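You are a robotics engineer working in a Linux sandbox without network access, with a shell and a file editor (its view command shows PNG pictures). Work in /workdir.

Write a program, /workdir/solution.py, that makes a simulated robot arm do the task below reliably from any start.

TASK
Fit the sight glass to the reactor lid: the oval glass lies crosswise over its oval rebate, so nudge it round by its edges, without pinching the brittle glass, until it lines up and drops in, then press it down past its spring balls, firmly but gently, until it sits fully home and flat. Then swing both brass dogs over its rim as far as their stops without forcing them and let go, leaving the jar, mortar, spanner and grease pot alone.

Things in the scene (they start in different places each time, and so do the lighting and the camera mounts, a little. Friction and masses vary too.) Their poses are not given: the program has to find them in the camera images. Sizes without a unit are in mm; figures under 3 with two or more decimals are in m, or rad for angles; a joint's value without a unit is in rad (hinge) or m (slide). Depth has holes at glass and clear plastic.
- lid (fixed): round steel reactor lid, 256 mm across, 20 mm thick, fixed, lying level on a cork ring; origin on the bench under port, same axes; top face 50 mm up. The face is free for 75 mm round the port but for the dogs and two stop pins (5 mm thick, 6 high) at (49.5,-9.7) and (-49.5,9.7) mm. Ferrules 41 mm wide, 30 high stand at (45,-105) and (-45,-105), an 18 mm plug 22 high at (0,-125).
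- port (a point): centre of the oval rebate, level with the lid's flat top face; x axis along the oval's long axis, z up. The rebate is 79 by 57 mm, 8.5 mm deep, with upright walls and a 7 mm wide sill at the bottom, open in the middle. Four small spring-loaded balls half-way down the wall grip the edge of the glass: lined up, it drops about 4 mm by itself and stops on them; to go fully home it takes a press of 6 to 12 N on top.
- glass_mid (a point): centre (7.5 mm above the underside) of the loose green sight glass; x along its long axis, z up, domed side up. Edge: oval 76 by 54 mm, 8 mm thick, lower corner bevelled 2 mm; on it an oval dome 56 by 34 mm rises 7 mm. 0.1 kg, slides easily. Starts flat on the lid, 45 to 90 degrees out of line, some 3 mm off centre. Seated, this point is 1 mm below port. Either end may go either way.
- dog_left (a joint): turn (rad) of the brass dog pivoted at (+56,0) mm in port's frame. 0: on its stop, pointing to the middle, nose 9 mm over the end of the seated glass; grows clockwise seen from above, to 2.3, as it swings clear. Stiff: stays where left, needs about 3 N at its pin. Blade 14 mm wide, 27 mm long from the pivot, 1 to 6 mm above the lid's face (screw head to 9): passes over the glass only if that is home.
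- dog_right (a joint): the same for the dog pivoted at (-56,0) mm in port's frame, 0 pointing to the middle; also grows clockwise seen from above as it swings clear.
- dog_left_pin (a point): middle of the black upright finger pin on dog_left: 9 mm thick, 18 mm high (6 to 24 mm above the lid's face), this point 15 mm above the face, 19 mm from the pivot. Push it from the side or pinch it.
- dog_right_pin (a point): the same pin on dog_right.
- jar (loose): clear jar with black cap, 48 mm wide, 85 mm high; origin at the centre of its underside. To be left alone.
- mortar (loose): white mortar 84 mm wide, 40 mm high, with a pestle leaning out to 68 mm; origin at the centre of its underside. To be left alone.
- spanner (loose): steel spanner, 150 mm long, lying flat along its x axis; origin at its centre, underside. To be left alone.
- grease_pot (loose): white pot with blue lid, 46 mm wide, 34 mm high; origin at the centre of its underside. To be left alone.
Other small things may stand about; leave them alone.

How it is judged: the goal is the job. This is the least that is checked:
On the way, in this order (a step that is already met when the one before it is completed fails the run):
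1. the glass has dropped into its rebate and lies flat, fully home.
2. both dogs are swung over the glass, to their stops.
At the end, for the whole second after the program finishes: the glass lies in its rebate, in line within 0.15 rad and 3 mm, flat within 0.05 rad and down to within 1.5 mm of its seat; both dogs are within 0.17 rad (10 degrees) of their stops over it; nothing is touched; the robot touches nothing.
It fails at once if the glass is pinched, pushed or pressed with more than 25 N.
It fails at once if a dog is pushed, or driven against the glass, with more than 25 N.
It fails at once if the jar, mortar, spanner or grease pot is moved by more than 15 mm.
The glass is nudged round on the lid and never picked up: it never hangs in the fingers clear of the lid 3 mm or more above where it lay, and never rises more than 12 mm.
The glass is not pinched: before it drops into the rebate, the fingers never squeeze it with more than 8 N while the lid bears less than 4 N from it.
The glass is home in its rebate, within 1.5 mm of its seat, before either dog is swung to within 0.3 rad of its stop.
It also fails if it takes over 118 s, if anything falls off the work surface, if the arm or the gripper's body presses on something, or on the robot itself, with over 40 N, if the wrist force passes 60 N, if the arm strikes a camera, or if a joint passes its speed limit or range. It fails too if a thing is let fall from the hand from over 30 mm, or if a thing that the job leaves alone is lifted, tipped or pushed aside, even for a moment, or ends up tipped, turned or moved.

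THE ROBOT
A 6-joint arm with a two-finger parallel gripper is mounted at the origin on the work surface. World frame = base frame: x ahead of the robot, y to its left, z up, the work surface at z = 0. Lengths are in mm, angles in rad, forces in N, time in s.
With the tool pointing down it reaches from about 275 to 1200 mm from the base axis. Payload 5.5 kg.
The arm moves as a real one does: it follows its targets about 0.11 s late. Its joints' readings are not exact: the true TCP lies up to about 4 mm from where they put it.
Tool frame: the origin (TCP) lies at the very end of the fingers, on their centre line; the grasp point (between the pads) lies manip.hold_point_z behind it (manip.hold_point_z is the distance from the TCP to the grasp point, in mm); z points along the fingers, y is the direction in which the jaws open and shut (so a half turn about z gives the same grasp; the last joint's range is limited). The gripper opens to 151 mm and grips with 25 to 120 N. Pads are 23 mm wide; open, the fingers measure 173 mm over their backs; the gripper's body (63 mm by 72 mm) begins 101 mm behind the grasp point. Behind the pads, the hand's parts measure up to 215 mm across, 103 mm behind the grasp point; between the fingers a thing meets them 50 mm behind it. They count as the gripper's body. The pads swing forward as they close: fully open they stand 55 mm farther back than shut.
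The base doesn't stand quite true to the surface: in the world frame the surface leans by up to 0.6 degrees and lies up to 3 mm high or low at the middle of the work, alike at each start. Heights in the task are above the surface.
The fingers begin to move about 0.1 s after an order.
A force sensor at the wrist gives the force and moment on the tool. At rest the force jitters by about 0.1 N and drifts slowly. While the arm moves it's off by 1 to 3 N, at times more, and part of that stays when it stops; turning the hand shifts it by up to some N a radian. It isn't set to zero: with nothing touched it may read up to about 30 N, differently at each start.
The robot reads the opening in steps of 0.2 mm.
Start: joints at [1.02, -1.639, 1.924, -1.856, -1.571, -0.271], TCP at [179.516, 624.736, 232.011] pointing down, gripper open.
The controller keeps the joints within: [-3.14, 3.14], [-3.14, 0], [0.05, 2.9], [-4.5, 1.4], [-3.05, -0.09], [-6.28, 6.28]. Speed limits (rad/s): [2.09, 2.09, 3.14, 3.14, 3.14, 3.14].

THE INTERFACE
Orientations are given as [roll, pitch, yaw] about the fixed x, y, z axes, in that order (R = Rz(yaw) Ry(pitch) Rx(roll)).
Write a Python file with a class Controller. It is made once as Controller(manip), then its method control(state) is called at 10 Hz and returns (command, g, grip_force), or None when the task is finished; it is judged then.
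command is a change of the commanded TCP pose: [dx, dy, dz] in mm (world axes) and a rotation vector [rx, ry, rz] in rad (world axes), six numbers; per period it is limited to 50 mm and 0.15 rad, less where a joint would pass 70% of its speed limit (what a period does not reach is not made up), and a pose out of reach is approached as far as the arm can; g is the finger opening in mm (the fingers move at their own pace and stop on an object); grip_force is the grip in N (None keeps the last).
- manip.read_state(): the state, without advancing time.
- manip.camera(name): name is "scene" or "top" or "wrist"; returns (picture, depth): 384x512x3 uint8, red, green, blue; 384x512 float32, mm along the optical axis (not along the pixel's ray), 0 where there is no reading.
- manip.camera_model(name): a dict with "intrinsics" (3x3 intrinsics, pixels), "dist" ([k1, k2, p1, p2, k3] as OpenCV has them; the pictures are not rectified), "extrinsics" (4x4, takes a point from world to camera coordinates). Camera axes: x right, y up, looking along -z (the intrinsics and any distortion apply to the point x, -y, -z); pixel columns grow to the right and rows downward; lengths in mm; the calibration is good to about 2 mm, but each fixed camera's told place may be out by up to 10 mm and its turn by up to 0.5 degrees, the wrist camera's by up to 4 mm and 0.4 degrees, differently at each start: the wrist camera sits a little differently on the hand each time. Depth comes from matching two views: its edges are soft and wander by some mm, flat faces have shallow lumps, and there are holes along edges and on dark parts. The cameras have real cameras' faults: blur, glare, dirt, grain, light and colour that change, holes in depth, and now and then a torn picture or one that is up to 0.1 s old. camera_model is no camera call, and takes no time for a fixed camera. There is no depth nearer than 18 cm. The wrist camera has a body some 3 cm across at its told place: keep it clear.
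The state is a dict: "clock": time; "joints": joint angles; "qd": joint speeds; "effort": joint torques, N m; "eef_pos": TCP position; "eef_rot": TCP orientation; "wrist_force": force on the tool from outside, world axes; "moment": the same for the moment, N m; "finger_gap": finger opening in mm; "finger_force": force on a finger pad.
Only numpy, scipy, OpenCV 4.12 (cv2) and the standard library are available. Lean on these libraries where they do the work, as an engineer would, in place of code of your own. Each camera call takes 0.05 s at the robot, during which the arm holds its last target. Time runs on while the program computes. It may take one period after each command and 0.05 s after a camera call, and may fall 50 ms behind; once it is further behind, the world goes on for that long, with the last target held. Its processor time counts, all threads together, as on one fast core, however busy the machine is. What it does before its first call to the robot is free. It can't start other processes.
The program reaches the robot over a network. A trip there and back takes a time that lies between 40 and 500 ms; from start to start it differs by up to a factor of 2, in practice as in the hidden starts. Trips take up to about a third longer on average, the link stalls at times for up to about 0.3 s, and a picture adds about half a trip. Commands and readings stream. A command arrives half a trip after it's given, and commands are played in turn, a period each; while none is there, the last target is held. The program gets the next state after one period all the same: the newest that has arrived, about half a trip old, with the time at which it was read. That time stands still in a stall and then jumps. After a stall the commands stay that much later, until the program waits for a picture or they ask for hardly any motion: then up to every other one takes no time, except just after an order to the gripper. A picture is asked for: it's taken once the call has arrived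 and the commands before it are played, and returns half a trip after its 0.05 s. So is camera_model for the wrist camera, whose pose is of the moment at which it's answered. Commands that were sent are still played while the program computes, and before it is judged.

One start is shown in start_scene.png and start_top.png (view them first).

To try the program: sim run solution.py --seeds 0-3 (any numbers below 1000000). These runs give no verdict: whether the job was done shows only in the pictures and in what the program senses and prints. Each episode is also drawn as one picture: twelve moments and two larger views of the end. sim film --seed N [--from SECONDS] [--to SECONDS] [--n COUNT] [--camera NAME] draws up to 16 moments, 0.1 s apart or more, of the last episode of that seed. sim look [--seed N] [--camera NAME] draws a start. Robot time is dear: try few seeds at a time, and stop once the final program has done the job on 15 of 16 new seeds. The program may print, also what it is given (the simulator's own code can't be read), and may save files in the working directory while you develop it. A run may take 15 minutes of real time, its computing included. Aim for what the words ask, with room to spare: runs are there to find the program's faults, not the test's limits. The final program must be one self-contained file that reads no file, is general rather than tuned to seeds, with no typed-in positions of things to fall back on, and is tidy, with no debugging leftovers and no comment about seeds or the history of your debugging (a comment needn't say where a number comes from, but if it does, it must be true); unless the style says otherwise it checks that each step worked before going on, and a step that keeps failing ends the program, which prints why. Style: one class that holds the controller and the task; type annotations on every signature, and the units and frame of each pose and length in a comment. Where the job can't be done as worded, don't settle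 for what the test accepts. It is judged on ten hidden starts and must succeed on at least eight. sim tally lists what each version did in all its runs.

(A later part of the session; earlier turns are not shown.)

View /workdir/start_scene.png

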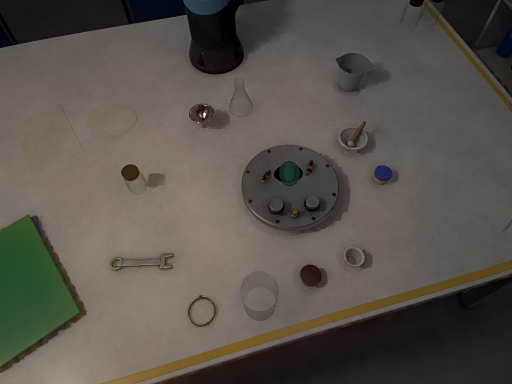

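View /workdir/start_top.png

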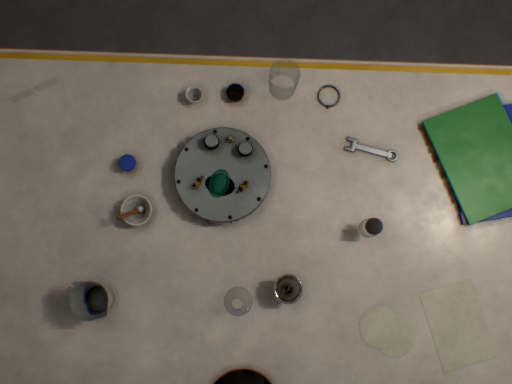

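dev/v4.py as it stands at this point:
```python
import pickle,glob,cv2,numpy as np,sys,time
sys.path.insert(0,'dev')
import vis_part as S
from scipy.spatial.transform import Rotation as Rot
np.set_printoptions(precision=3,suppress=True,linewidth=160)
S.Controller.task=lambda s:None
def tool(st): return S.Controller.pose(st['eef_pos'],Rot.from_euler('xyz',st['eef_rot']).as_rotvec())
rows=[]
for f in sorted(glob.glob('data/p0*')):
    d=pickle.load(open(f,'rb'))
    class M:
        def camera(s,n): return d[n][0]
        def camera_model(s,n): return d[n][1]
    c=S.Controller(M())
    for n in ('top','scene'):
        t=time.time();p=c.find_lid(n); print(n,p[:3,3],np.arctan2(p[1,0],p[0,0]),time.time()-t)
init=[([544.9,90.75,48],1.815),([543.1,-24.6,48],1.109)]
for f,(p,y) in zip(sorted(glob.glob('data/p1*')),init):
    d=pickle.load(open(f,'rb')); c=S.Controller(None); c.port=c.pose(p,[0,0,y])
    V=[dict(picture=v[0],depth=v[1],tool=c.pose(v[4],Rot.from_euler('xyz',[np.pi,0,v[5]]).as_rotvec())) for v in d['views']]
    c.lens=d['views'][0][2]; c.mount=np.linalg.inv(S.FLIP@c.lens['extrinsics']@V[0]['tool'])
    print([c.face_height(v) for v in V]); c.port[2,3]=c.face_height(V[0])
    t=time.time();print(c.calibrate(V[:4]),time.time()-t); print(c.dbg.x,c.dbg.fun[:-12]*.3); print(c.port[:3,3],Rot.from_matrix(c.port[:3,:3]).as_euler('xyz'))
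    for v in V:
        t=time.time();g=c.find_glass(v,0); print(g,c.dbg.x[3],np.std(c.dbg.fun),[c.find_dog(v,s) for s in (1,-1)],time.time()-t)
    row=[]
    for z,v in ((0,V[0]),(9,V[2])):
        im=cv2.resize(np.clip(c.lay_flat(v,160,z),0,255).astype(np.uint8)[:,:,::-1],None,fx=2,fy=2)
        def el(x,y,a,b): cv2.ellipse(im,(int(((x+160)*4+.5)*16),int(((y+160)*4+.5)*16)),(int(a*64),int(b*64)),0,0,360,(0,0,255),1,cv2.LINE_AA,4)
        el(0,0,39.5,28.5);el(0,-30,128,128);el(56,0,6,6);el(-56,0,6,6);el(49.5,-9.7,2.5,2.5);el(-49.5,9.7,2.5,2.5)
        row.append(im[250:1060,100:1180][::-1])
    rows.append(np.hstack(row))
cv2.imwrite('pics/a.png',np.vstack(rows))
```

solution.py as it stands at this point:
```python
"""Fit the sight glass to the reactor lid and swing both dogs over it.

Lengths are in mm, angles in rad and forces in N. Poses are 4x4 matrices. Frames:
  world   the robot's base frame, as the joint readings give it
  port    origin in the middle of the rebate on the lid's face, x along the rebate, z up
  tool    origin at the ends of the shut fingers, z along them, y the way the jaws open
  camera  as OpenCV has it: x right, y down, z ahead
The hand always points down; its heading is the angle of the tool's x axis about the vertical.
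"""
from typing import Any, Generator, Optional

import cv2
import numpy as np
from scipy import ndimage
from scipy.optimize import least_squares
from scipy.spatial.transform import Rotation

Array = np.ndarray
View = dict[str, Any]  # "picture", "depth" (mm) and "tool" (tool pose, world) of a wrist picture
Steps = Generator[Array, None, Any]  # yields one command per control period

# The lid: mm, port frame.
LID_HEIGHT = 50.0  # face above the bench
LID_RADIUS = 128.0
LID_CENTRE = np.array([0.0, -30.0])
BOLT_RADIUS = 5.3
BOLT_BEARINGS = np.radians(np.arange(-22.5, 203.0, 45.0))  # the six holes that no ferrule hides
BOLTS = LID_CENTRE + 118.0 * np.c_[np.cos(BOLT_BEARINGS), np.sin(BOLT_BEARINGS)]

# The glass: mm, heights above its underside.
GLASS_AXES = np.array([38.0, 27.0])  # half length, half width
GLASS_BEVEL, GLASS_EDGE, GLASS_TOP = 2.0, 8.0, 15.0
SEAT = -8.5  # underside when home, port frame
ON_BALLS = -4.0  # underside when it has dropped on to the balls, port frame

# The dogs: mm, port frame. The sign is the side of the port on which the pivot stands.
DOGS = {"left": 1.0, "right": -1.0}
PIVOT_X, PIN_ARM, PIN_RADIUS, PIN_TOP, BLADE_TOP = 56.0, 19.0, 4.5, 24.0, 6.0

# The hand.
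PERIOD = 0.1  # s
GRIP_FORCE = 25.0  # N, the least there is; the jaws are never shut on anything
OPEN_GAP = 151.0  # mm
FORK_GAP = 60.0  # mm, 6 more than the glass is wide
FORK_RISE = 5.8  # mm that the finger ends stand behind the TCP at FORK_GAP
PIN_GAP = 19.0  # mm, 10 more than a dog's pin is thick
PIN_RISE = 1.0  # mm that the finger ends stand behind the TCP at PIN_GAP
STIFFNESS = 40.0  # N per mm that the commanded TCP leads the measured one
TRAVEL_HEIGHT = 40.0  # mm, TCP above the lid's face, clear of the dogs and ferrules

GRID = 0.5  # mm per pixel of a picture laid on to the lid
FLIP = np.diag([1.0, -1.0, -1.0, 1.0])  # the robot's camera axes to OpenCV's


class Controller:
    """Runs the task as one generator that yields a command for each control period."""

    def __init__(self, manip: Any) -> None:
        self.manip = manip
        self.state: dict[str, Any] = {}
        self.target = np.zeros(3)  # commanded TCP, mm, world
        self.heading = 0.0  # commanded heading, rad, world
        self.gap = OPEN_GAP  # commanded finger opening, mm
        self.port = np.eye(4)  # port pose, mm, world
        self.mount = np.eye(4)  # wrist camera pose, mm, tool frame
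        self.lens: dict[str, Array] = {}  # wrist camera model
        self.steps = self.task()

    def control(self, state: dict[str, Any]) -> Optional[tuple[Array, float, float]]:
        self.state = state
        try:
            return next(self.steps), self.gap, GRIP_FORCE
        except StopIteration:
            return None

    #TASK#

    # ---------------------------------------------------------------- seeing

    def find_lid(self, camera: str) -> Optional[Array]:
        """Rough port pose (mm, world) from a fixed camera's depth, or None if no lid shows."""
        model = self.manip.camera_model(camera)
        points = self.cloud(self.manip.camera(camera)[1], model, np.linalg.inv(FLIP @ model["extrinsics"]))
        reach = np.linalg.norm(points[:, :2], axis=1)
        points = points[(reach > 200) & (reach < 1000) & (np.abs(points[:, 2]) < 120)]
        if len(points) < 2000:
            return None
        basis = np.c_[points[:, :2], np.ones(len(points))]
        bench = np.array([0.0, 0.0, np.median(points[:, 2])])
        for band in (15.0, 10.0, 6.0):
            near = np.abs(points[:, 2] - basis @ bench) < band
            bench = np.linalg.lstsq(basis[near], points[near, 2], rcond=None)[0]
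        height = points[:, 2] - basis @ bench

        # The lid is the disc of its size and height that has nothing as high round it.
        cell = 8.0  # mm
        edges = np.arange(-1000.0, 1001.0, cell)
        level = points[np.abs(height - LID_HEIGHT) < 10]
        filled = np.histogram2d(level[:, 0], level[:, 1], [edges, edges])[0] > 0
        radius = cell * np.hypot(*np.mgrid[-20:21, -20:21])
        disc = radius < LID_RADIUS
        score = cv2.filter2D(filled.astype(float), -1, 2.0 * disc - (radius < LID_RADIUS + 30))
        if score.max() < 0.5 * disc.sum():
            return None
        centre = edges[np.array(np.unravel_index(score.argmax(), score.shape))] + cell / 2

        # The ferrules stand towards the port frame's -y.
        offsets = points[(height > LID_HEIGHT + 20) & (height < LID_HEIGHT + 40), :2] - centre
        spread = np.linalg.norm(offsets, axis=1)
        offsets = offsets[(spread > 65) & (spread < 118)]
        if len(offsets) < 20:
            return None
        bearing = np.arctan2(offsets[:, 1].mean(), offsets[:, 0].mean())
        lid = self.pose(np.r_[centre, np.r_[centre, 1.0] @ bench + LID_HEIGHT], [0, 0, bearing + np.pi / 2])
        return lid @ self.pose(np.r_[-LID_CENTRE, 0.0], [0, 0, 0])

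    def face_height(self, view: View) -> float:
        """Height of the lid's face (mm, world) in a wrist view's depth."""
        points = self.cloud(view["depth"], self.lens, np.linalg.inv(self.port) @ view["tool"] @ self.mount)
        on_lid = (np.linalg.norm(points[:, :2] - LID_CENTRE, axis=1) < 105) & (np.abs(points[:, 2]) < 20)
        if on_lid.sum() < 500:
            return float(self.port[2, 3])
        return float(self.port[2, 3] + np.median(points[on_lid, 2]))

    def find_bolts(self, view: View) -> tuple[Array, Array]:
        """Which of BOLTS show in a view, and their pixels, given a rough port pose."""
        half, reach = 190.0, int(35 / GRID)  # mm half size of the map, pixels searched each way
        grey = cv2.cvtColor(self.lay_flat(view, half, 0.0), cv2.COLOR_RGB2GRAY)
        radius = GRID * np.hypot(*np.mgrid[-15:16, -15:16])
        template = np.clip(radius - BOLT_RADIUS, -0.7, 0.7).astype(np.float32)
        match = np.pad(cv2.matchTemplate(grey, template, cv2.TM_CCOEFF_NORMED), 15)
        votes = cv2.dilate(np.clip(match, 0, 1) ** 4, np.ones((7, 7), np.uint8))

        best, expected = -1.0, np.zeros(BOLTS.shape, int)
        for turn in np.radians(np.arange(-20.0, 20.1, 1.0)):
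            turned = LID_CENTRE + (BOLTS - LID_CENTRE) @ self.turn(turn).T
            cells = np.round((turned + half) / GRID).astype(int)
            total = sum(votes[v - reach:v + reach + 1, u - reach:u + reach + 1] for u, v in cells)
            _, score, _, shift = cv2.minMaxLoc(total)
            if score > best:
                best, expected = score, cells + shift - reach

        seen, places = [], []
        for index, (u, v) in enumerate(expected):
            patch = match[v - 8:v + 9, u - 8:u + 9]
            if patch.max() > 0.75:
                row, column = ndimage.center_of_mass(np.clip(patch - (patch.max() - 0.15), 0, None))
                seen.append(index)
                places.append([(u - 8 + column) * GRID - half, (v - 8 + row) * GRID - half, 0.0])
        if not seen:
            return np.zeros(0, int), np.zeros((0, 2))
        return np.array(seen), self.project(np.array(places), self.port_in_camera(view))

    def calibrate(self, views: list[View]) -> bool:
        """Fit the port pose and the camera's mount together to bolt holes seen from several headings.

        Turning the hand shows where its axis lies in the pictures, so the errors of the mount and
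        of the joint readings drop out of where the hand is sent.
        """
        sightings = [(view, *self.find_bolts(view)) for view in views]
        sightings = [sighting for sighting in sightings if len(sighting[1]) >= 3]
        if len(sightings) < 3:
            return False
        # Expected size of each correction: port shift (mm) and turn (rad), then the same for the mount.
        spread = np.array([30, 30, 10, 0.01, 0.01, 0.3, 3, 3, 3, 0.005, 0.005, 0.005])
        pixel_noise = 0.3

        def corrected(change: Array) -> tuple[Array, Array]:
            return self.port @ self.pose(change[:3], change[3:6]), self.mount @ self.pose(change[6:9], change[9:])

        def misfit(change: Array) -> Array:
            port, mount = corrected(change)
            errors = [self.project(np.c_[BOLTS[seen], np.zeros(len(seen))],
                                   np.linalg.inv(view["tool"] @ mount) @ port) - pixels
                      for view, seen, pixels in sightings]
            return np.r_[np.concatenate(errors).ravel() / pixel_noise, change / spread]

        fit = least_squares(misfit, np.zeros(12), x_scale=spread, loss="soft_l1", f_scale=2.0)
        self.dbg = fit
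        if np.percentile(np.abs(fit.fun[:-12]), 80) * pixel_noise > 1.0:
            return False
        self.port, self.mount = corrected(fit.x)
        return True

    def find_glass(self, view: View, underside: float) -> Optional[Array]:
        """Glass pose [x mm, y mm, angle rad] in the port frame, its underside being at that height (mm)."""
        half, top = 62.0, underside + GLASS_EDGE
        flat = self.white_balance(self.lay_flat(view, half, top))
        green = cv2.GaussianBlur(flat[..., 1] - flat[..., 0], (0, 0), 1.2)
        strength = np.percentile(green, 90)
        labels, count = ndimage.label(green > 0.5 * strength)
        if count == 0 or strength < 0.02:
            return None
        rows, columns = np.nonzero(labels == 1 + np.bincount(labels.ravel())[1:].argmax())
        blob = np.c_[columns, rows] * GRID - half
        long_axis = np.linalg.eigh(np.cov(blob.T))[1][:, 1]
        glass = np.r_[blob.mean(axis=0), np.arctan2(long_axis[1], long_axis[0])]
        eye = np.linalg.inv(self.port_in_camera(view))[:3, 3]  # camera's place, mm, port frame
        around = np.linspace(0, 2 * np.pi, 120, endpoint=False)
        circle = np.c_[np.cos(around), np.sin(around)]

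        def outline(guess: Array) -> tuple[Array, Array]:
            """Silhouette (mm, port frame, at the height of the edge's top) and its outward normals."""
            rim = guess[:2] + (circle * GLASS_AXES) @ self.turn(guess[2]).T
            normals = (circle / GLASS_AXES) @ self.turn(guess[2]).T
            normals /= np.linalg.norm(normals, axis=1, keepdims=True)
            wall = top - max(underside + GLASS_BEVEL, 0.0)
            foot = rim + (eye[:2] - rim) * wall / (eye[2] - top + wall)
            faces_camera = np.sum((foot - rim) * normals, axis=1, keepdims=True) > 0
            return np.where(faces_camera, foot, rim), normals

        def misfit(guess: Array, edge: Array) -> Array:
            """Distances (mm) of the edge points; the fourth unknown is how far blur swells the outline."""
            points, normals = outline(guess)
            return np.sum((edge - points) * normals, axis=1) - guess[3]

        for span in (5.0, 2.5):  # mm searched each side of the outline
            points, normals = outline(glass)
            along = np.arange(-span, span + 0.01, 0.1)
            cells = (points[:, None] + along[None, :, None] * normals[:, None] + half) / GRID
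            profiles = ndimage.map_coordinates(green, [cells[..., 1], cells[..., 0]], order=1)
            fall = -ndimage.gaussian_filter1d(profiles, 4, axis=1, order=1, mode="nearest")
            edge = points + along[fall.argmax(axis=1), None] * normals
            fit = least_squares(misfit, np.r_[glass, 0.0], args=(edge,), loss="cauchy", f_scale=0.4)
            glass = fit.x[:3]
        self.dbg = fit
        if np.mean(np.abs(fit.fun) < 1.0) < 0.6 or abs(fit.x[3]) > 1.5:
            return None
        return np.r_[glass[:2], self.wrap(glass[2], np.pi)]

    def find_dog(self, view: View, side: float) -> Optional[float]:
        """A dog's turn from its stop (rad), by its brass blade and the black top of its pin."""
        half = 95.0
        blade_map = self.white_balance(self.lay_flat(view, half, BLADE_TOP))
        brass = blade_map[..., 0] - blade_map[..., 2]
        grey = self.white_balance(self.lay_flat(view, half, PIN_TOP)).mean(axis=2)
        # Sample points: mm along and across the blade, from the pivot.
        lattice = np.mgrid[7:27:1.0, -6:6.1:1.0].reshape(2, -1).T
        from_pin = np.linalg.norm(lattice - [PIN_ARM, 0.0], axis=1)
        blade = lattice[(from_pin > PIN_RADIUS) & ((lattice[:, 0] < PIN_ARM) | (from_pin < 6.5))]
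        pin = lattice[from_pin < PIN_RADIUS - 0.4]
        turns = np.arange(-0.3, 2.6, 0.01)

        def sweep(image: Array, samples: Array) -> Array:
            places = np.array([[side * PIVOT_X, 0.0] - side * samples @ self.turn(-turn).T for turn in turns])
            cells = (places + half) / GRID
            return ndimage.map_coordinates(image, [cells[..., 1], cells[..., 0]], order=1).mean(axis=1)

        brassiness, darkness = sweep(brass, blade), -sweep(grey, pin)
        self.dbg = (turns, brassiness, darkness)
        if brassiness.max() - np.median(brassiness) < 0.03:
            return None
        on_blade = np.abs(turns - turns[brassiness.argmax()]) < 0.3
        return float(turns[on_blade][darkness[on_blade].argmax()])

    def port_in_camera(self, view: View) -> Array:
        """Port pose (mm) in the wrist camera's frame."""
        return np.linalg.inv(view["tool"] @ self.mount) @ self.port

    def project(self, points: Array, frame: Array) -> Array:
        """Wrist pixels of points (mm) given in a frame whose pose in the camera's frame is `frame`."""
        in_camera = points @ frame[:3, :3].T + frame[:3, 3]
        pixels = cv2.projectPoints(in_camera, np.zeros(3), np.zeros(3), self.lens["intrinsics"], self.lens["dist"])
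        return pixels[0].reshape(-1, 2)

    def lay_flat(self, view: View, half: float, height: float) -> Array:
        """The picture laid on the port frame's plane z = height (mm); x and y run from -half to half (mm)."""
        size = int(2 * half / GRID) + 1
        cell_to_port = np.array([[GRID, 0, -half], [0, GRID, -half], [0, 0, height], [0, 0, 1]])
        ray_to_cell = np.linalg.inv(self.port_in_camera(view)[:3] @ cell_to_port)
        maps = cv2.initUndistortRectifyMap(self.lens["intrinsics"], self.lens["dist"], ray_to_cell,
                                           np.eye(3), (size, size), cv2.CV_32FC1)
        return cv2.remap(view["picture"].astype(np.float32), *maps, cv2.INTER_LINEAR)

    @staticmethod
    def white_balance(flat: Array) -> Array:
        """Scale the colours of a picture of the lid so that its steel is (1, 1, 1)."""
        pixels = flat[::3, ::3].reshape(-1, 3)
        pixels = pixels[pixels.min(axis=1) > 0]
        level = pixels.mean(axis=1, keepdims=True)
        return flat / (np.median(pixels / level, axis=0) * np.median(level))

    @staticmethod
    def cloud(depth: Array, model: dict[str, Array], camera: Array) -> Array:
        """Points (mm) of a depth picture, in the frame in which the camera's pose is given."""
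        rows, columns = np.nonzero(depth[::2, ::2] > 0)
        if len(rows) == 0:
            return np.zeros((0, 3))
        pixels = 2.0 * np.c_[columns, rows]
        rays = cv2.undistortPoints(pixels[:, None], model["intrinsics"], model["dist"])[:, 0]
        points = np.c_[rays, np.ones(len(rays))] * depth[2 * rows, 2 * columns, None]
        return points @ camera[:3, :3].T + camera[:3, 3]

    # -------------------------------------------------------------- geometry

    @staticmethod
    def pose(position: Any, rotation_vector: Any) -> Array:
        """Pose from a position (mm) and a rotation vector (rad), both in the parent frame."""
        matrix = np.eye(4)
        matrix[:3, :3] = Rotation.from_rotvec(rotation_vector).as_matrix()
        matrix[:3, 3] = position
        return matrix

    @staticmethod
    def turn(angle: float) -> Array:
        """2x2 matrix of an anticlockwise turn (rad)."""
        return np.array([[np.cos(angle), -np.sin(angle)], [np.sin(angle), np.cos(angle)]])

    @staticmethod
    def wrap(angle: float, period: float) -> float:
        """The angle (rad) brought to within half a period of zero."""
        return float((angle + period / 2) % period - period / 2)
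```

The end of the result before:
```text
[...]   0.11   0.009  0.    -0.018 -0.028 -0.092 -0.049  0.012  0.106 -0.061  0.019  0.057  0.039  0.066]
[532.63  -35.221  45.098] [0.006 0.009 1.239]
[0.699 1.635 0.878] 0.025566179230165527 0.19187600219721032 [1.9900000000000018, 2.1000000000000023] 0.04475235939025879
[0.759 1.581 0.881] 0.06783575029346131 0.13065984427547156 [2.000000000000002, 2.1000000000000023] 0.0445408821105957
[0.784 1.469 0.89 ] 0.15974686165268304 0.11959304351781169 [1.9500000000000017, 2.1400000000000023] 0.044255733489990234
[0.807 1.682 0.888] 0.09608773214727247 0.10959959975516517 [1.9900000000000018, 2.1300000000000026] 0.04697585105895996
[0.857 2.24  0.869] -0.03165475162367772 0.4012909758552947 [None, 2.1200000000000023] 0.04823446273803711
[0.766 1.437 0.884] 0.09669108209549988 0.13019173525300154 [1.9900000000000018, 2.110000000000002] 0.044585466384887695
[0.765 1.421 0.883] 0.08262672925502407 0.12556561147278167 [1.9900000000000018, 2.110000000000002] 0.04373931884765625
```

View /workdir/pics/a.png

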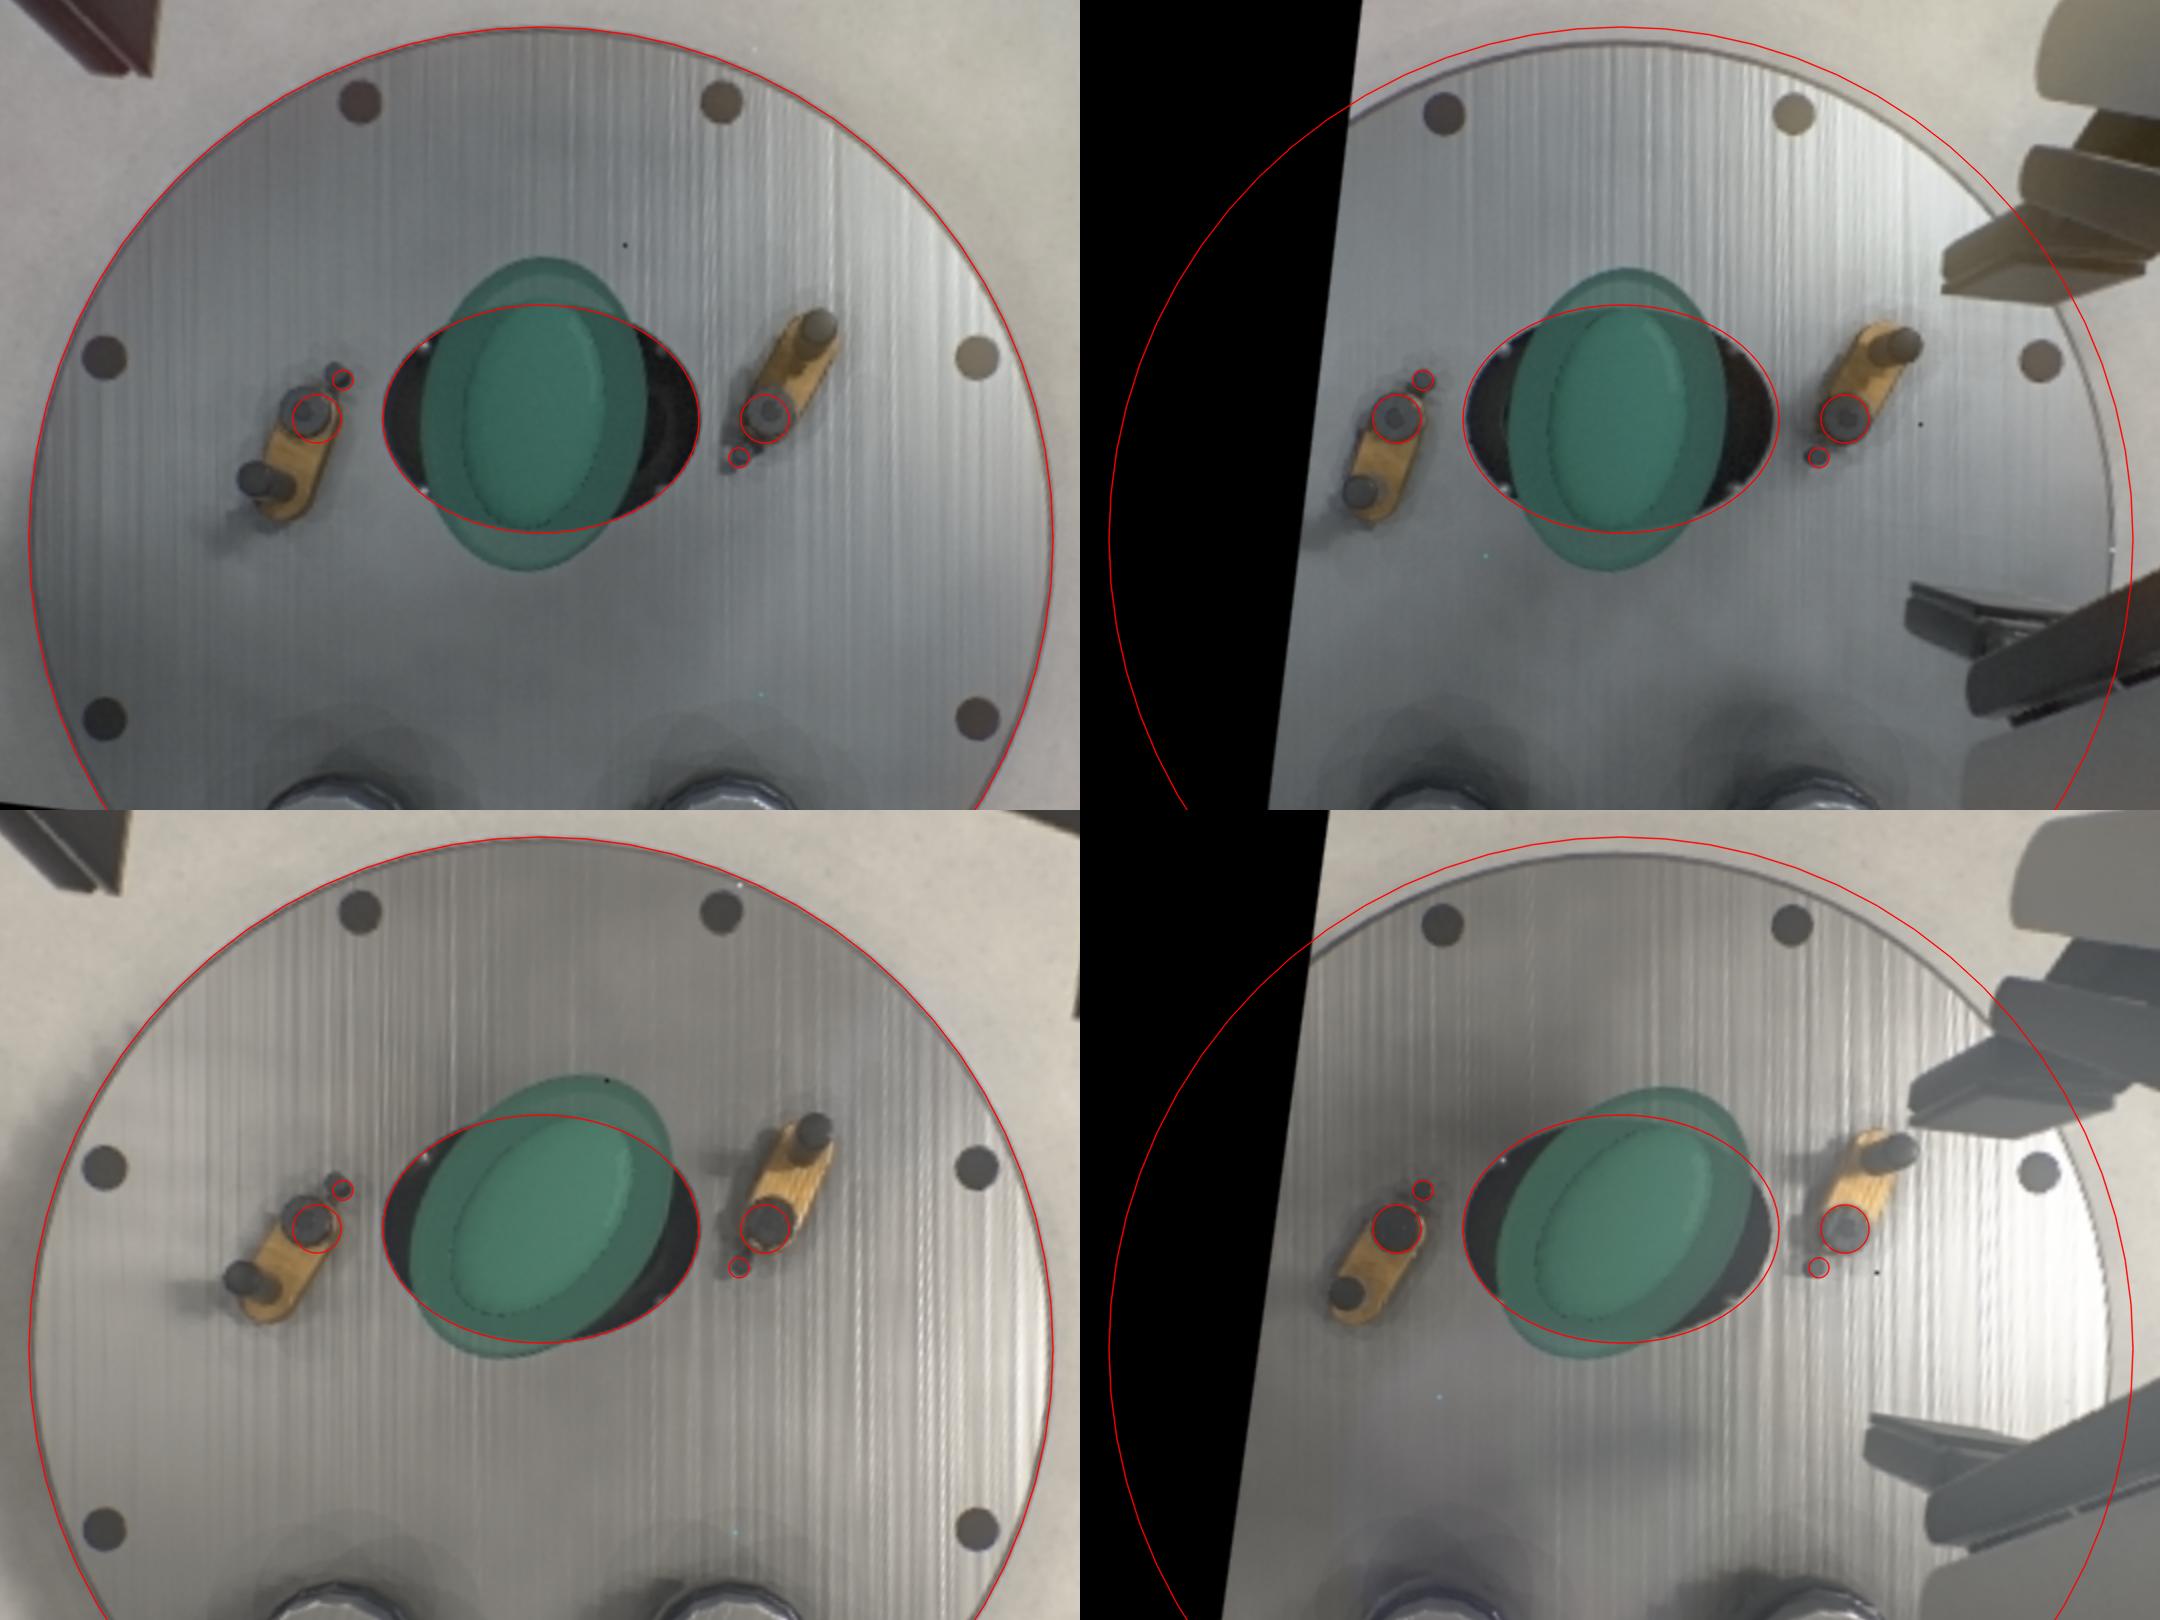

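```bash
cd /workdir; cat > dev/task.txt <<'E'
    # ------------------------------------------------------------------ task

    def task(self) -> Steps:
        self.target = np.array(self.state["eef_pos"], float)
        self.heading = float(self.state["eef_rot"][2])
        try:
            view = yield from self.survey()
            yield from self.touch_face()
            yield from self.seat_glass(view)
            yield from self.close_dogs()
            print("Done: the glass is home and both dogs are on their stops.")
        except RuntimeError as reason:
            print(f"Stopped: {reason}.")
            yield from self.lift()
        yield from self.settle()

    def survey(self) -> Steps:
        """Find the port and calibrate the wrist camera on it; returns a view of the glass."""
        self.lens = self.manip.camera_model("wrist")
        self.mount = np.linalg.inv(FLIP @ self.lens["extrinsics"] @ self.tool())
        for camera in ("top", "scene", "top", "scene"):
            rough = self.find_lid(camera)
            if rough is not None:
                break
        else:
            raise RuntimeError("the fixed cameras do not show the lid")
        self.port = rough

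        views = []
        for headings in ((0.0, -np.pi / 2, -np.pi), (-0.8 * np.pi, -0.4 * np.pi, -0.1 * np.pi)):
            for heading in headings:
                back = -25.0 * self.turn(heading)[:, 0]  # mm, port frame
                if not views:
                    yield from self.move(np.r_[back, 150.0], heading, speed=400.0)
                yield from self.move(np.r_[back, TRAVEL_HEIGHT], heading)
                views.append((yield from self.look()))
            self.port[2, 3] = np.median([self.face_height(view) for view in views])
            if self.calibrate(views):
                return views[1]
        raise RuntimeError("the wrist camera does not show the lid's bolt holes clearly")

    def touch_face(self) -> Steps:
        """Correct the height of the port by touching the bare face beside the glass."""
        spot = np.array([0.0, -60.0])  # mm, port frame
        heading = self.nearest_heading(0.0)
        self.gap = 0.0
        yield from self.move(np.r_[spot, TRAVEL_HEIGHT], heading)
        yield from self.settle()
        yield from self.move(np.r_[spot, 6.5], heading, speed=60.0)
        contact = yield from self.creep(DOWN, travel=14.0, enough=3.0, most=20.0)
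        if contact is None:
            raise RuntimeError("the fingers did not meet the lid where the camera saw it")
        self.port[2, 3] += contact[2]
        self.mount[2, 3] -= contact[2]
        yield from self.lift()

    def seat_glass(self, view: View) -> Steps:
        """Turn the glass until it drops in and press it home."""
        glass = self.find_glass(view, 0.0)
        if glass is None:
            glass = yield from self.look_for(self.find_glass, 0.0, "the glass")
        for _ in range(4):
            if not self.lined_up(glass):
                yield from self.nudge_round(glass)
                glass = yield from self.look_for(self.find_glass, ON_BALLS, "the glass")
            if self.lined_up(glass):
                if (yield from self.press(glass)):
                    return
                glass = yield from self.look_for(self.find_glass, ON_BALLS, "the glass")
        raise RuntimeError("the glass will not go home in its rebate")

    @staticmethod
    def lined_up(glass: Array) -> bool:
        """Whether a glass pose [x mm, y mm, angle rad] in the port frame lies within the rebate."""
        return bool(np.hypot(glass[0], glass[1]) < 2.5 and abs(glass[2]) < 0.2)

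    def nudge_round(self, glass: Array) -> Steps:
        """Turn the glass, at [x mm, y mm, angle rad] in the port frame, into line with the rebate.

        The jaws stand wider than the glass and keep that opening. As the hand turns, the two pads
        meet its edge on opposite flanks and nudge it round; it trails the hand by the slack.
        """
        length, width = GLASS_AXES
        slack = np.arcsin(np.sqrt(((FORK_GAP / 2) ** 2 - width ** 2) / (length ** 2 - width ** 2)))
        height = 3.0 - FORK_RISE  # mm, puts the finger ends just above the face
        way = -np.sign(glass[2])
        start = self.nearest_heading(glass[2], -np.pi / 2)
        in_line = start - glass[2]

        self.gap = FORK_GAP
        yield from self.move(np.r_[glass[:2], TRAVEL_HEIGHT], start)
        yield from self.settle()
        yield from self.move(np.r_[glass[:2], height + 7.5], start, speed=60.0)
        yield from self.settle()
        free = yield from self.guarded(self.move(np.r_[glass[:2], height], start, speed=6.0), 4.0)
        legs = [(glass[:2], start + way * slack, 0.8),
                (np.zeros(2), in_line + way * (slack - min(0.35, abs(glass[2]) / 2)), 0.5),
                (np.zeros(2), in_line + way * slack, 0.25)]
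        for centre, heading, rate in legs:
            if free:
                free = yield from self.guarded(self.move(np.r_[centre, height], heading, 10.0, rate), 5.0)
        if not free:
            print("The glass resists being turned; letting go.")
        place, heading = self.here()
        yield from self.move(place, heading - way * min(0.7 * slack, abs(heading - start)), rate=0.7)
        yield from self.lift()

    def press(self, glass: Array) -> Steps:
        """Press on the dome of the glass at [x mm, y mm, angle rad], port frame; returns whether it is home."""
        heading = self.here()[1]
        self.gap = 0.0
        yield from self.move(np.r_[glass[:2], TRAVEL_HEIGHT], heading)
        yield from self.settle()
        yield from self.move(np.r_[glass[:2], GLASS_TOP + 1.0], heading, speed=60.0)
        contact = yield from self.creep(DOWN, travel=-SEAT + 3.0, enough=14.5, most=18.0)
        yield from self.lift()
        if contact is None:
            raise RuntimeError("the fingers met no glass in the rebate")
        proud = contact[2] - (SEAT + GLASS_TOP)
        print(f"Pressed: the glass is {proud:.1f} mm above its seat.")
        return bool(proud < 0.8)

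    def close_dogs(self) -> Steps:
        """Swing each dog to its stop until a picture shows both there."""
        for swings_left in (2, 1, 0):
            turns = yield from self.look_for(self.find_dogs, PIN_TOP, "the dogs")
            print(f"The dogs stand {turns[0]:.2f} and {turns[1]:.2f} rad from their stops.")
            unshut = [(side, turn) for side, turn in zip(DOG_SIDES, turns) if turn > 0.1]
            if not unshut:
                return
            if swings_left == 0:
                raise RuntimeError("a dog will not go to its stop")
            for side, turn in unshut:
                yield from self.swing(side, turn)

    def swing(self, side: float, turn: float) -> Steps:
        """Straddle the pin of a dog standing at `turn` (rad) and push it round with one pad."""
        height = 12.0 - PIN_RISE  # mm, puts the finger ends above the screw head and the dome
        play = PIN_GAP / 2 - PIN_RADIUS  # mm between each pad and a centred pin
        near_stop = min(turn, 0.12)  # rad, from where the stop is felt for

        def hand(angle: float, ahead: float) -> Array:
            """TCP (mm, port frame) `ahead` mm in front of the pin of a dog at `angle` (rad)."""
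            return np.r_[[side * PIVOT_X, 0.0] - side * self.turn(-angle) @ [PIN_ARM, ahead], height]

        def arc() -> Steps:
            yield from self.move(hand(turn, play), -turn, speed=12.0)
            for share in self.ramp((turn - near_stop) / 0.7):
                angle = turn + share * (near_stop - turn)
                yield self.step(hand(angle, play), -angle)

        self.gap = PIN_GAP
        yield from self.move(np.r_[hand(turn, 0.0)[:2], TRAVEL_HEIGHT], -turn)
        yield from self.settle()
        free = yield from self.guarded(self.move(hand(turn, 0.0), -turn, speed=40.0), 6.0)
        if free:
            free = yield from self.guarded(arc(), 9.0)
        if free:
            yield from self.move(hand(near_stop, play - 0.8), -near_stop)
            yield from self.creep(np.array([0.0, -side, 0.0]), travel=5.5, enough=6.5, most=14.0)
        else:
            print("A dog resists before its stop; letting go.")
        place, heading = self.here()
        yield from self.move(place + np.r_[side * self.turn(heading) @ [0.0, 3.0], 0.0], heading, speed=20.0)
        yield from self.lift()

    def look_for(self, find: Callable[[View, float], Optional[Array]], height: float, what: str) -> Steps:
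        """Look down on the port, from other headings if need be, until `find(view, height)` gives a result."""
        for heading in (-np.pi / 2, -np.pi / 2 + 0.5, -np.pi / 2 - 0.5):
            yield from self.move(np.r_[-60.0 * self.turn(heading)[:, 0], TRAVEL_HEIGHT], heading)
            found = find((yield from self.look()), height)
            if found is not None:
                return found
        raise RuntimeError(f"the wrist camera does not show {what}")

    def look(self) -> Steps:
        """Take a wrist picture once the arm is at rest; returns the view."""
        yield from self.settle()
        picture, depth = self.manip.camera("wrist")
        return {"picture": picture, "depth": depth, "tool": self.tool()}

    # ---------------------------------------------------------------- moving

    def tool(self) -> Array:
        """Commanded tool pose (mm, world)."""
        return self.pose(self.target, [0, 0, self.heading]) @ FLIP

    def port_heading(self) -> float:
        """Angle (rad, world) of the port's x axis, counted so that -pi/2 from it is near the robot's x."""
        return self.wrap(np.arctan2(self.port[1, 0], self.port[0, 0]) - np.pi / 2, 2 * np.pi) + np.pi / 2

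    def here(self) -> tuple[Array, float]:
        """Commanded TCP (mm) and heading (rad) in the port frame."""
        return self.in_port(self.target), self.heading - self.port_heading()

    def in_port(self, point: Array) -> Array:
        """A world point (mm) in the port frame."""
        return (point - self.port[:3, 3]) @ self.port[:3, :3]

    def nearest_heading(self, heading: float, near: Optional[float] = None) -> float:
        """The heading (rad, port frame), give or take half turns, that is closest to `near`."""
        near = self.here()[1] if near is None else near
        return near + self.wrap(heading - near, np.pi)

    def step(self, place: Array, heading: float) -> Array:
        """The command that takes the TCP to a place (mm) and heading (rad) in the port frame."""
        target, heading = self.port[:3, :3] @ place + self.port[:3, 3], heading + self.port_heading()
        command = np.r_[target - self.target, 0.0, 0.0, heading - self.heading]
        self.target, self.heading = target, heading
        return command

    @staticmethod
    def ramp(seconds: float) -> Array:
        """Shares of a way, one per period, eased at both ends; at top speed it would take `seconds`."""
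        cruise = int(np.ceil(seconds / PERIOD))
        speeds = np.convolve(np.ones(max(cruise, 1)), np.ones(min(cruise // 2 + 1, 6)))
        return np.cumsum(speeds) / speeds.sum()

    def move(self, place: Array, heading: float, speed: float = 200.0, rate: float = 1.3) -> Steps:
        """Go straight to a place (mm) and heading (rad) in the port frame, within mm/s and rad/s limits."""
        start, start_heading = self.here()
        for share in self.ramp(max(np.linalg.norm(place - start) / speed, abs(heading - start_heading) / rate)):
            yield self.step(start + share * (place - start), start_heading + share * (heading - start_heading))

    def lift(self) -> Steps:
        """Rise straight up to the travel height."""
        place, heading = self.here()
        yield from self.move(np.r_[place[:2], max(place[2], TRAVEL_HEIGHT)], heading, speed=100.0)

    def settle(self) -> Steps:
        """Wait until the readings show the arm and the fingers where they were sent."""
        for _ in range(50):
            yield np.zeros(6)
            if (np.linalg.norm(self.state["eef_pos"] - self.target) < 0.2
                    and abs(self.wrap(self.state["eef_rot"][2] - self.heading, 2 * np.pi)) < 0.002
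                    and abs(self.state["finger_gap"] - self.gap) < 0.6):
                return
        raise RuntimeError("the arm or the fingers do not get to where they were sent")

    def guarded(self, motion: Steps, limit: float) -> Steps:
        """Play a motion, breaking off if the wrist or a pad feels over `limit` (N); returns whether it ran out."""
        rest = np.array(self.state["wrist_force"])
        for command in motion:
            yield command
            if max(np.linalg.norm(self.state["wrist_force"] - rest), self.state["finger_force"]) > limit:
                return False
        return True

    def creep(self, direction: Array, travel: float, enough: float, most: float) -> Steps:
        """Push along a unit direction (port frame) until the force against it is `enough` (N).

        The readings come late and the arm is stiff, so the command never leads the last measured
        position by more than would give `most` (N). Returns the TCP (mm, port frame) at that force,
        or None if `travel` (mm) is used up first.
        """
        yield from self.settle()
        readings = []
        for _ in range(3):
            yield np.zeros(6)
            readings.append(self.state["wrist_force"])
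        rest = np.mean(readings, axis=0)
        start, heading = self.here()
        gone = 0.0
        for _ in range(int(25.0 / PERIOD)):
            measured = self.in_port(self.state["eef_pos"])
            if (rest - self.state["wrist_force"]) @ self.port[:3, :3] @ direction >= enough:
                return measured
            if gone >= travel:
                return None
            allowed = (measured - start) @ direction + most / STIFFNESS
            gone += float(np.clip(allowed - gone, 0.0, 0.25 * most / STIFFNESS))
            yield self.step(start + gone * direction, heading)
        raise RuntimeError("the arm is held up without feeling the force it should")
E
python3 - <<'E'
s=open('solution.py').read()
s=s.replace('    #TASK#\n',open('dev/task.txt').read())
s=s.replace('import Any, Generator','import Any, Callable, Generator')
s=s.replace('DOGS = {"left": 1.0, "right": -1.0}','DOG_SIDES = (1.0, -1.0)')
s=s.replace('GRID = 0.5','DOWN = np.array([0.0, 0.0, -1.0])\nGRID = 0.5')
s=''.join(l for l in s.splitlines(True) if 'self.dbg' not in l)
s=s.replace('''    def find_dog(self''','''    def find_dogs(self, view: View, height: float) -> Optional[Array]:
        turns = [self.find_dog(view, side) for side in DOG_SIDES]
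        return None if None in turns else np.array(turns)

    def find_dog(self''')
a=s.index("        # The ferrules stand"); b=s.index("    def face_height")
s=s[:a]+'''        # The two ferrules show which way it is turned.
        raised = points[(height > LID_HEIGHT + 15) & (height < LID_HEIGHT + 40), :2] - centre
        yaws = np.radians(np.arange(0.0, 360.0, 2.0))
        tops = np.array([(FERRULES - LID_CENTRE) @ self.turn(yaw).T for yaw in yaws])
        hits = np.exp(-np.sum((tops[:, :, None] - raised) ** 2, axis=3) / 20.0 ** 2).sum(axis=2)
        best = hits.prod(axis=1).argmax()
        if hits[best].min() < 3:
            return None
        lid = self.pose(np.r_[centre, np.r_[centre, 1.0] @ bench + LID_HEIGHT], [0, 0, yaws[best]])
        return lid @ self.pose(np.r_[-LID_CENTRE, 0.0], [0, 0, 0])

'''+s[b:]
s=s.replace('BOLT_RADIUS = 5.3','FERRULES = np.array([[45.0, -105.0], [-45.0, -105.0]])\nBOLT_RADIUS = 5.3')
open('solution.py','w').write(s)
E
cat > dev/dbg.txt <<'E'

import pickle, time, os
_C=Controller
class Controller(_C):
    def __init__(s,m):
        s.log=[]; s.views=[]; s.ev=[]; s.fn='data/r_%d.pkl'%(time.time()*1000%1e9); super().__init__(m); print(s.fn); np.set_printoptions(precision=2,suppress=True)
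    def save(s): pickle.dump(dict(log=s.log,views=s.views,port=s.port,mount=s.mount,lens=s.lens),open(s.fn,'wb'))
    def control(s,st):
        g=s.steps; names=[]
        while g is not None and hasattr(g,'gi_code'): names.append(g.gi_code.co_name); g=g.gi_yieldfrom
        s.log.append((st,s.here(),s.in_port(st['eef_pos']),'/'.join(names[1:]),s.gap))
        r=super().control(st)
        if r is None or len(s.log)%50==0: s.save()
        return r
    def look(s):
        v=yield from super().look(); s.views.append(v); return v
    def find_lid(s,c):
        r=super().find_lid(c); print('rough',c,None if r is None else (r[:3,3],round(np.arctan2(r[1,0],r[0,0]),2))); return r
    def calibrate(s,v):
        r=super().calibrate(v); print(s.state['clock'],'cal',r,s.port[:3,3],round(s.port_heading(),2),[len(s.find_bolts(w)[0]) for w in v]); return r
    def find_glass(s,v,u):
        r=super().find_glass(v,u); print(s.state['clock'],'glass',r); return r
    def creep(s,*a,**k):
        r=yield from super().creep(*a,**k); print(s.state['clock'],'creep',r); return r
E
cat > dev/run.sh <<'E'
cd /workdir; cat solution.py dev/dbg.txt > dev/dbg.py; sim run dev/dbg.py --seeds $1
E
sed -i 's#sys.path.insert(0,.dev.)#sys.path.insert(0,".")#; s/import vis_part as S/import solution as S/' dev/v4.py; python3 dev/v4.py 2>&1 | head -6
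bash dev/run.sh 1
```

```text
top [543.468  90.729  44.414] 1.8849555921538759 0.02592611312866211
scene [559.809  73.739  42.325] 1.9198621771937623 0.021903276443481445
top [568.594 -31.798  49.112] 1.1519173063162575 0.02104020118713379
scene [561.036 -30.849  59.332] 1.117010721276371 0.020581722259521484
top [544.184 -24.762  56.616] 1.1868238913561444 0.018552303314208984
scene [535.468 -26.729  45.935] 1.2566370614359172 0.018550872802734375
seed 1: ran (63.99 s, 0.16 s of it while the program computed)
  peaks (forces smoothed over 0.04 s; joint_speed as a share of its limit): {'wrist_N': 10.76, 'joint_speed': 0.43}
  printed:
    data/r_222101695.pkl
    rough top (array([543.81,  89.74,  44.33]), np.float64(1.92))
    9.2333 cal True [551.26  69.    45.62] 1.93 [4, 6, 4]
    18.0667 creep [ -0.03 -60.09   1.17]
    18.7583 glass [-1.04 -0.18  1.43]
    33.5667 glass [-0.32 -0.36  0.02]
    Stopped: the arm is held up without feeling the force it should.
seed 1 drawn, picture: /workdir/pics/film_8_1.png
1 run
```

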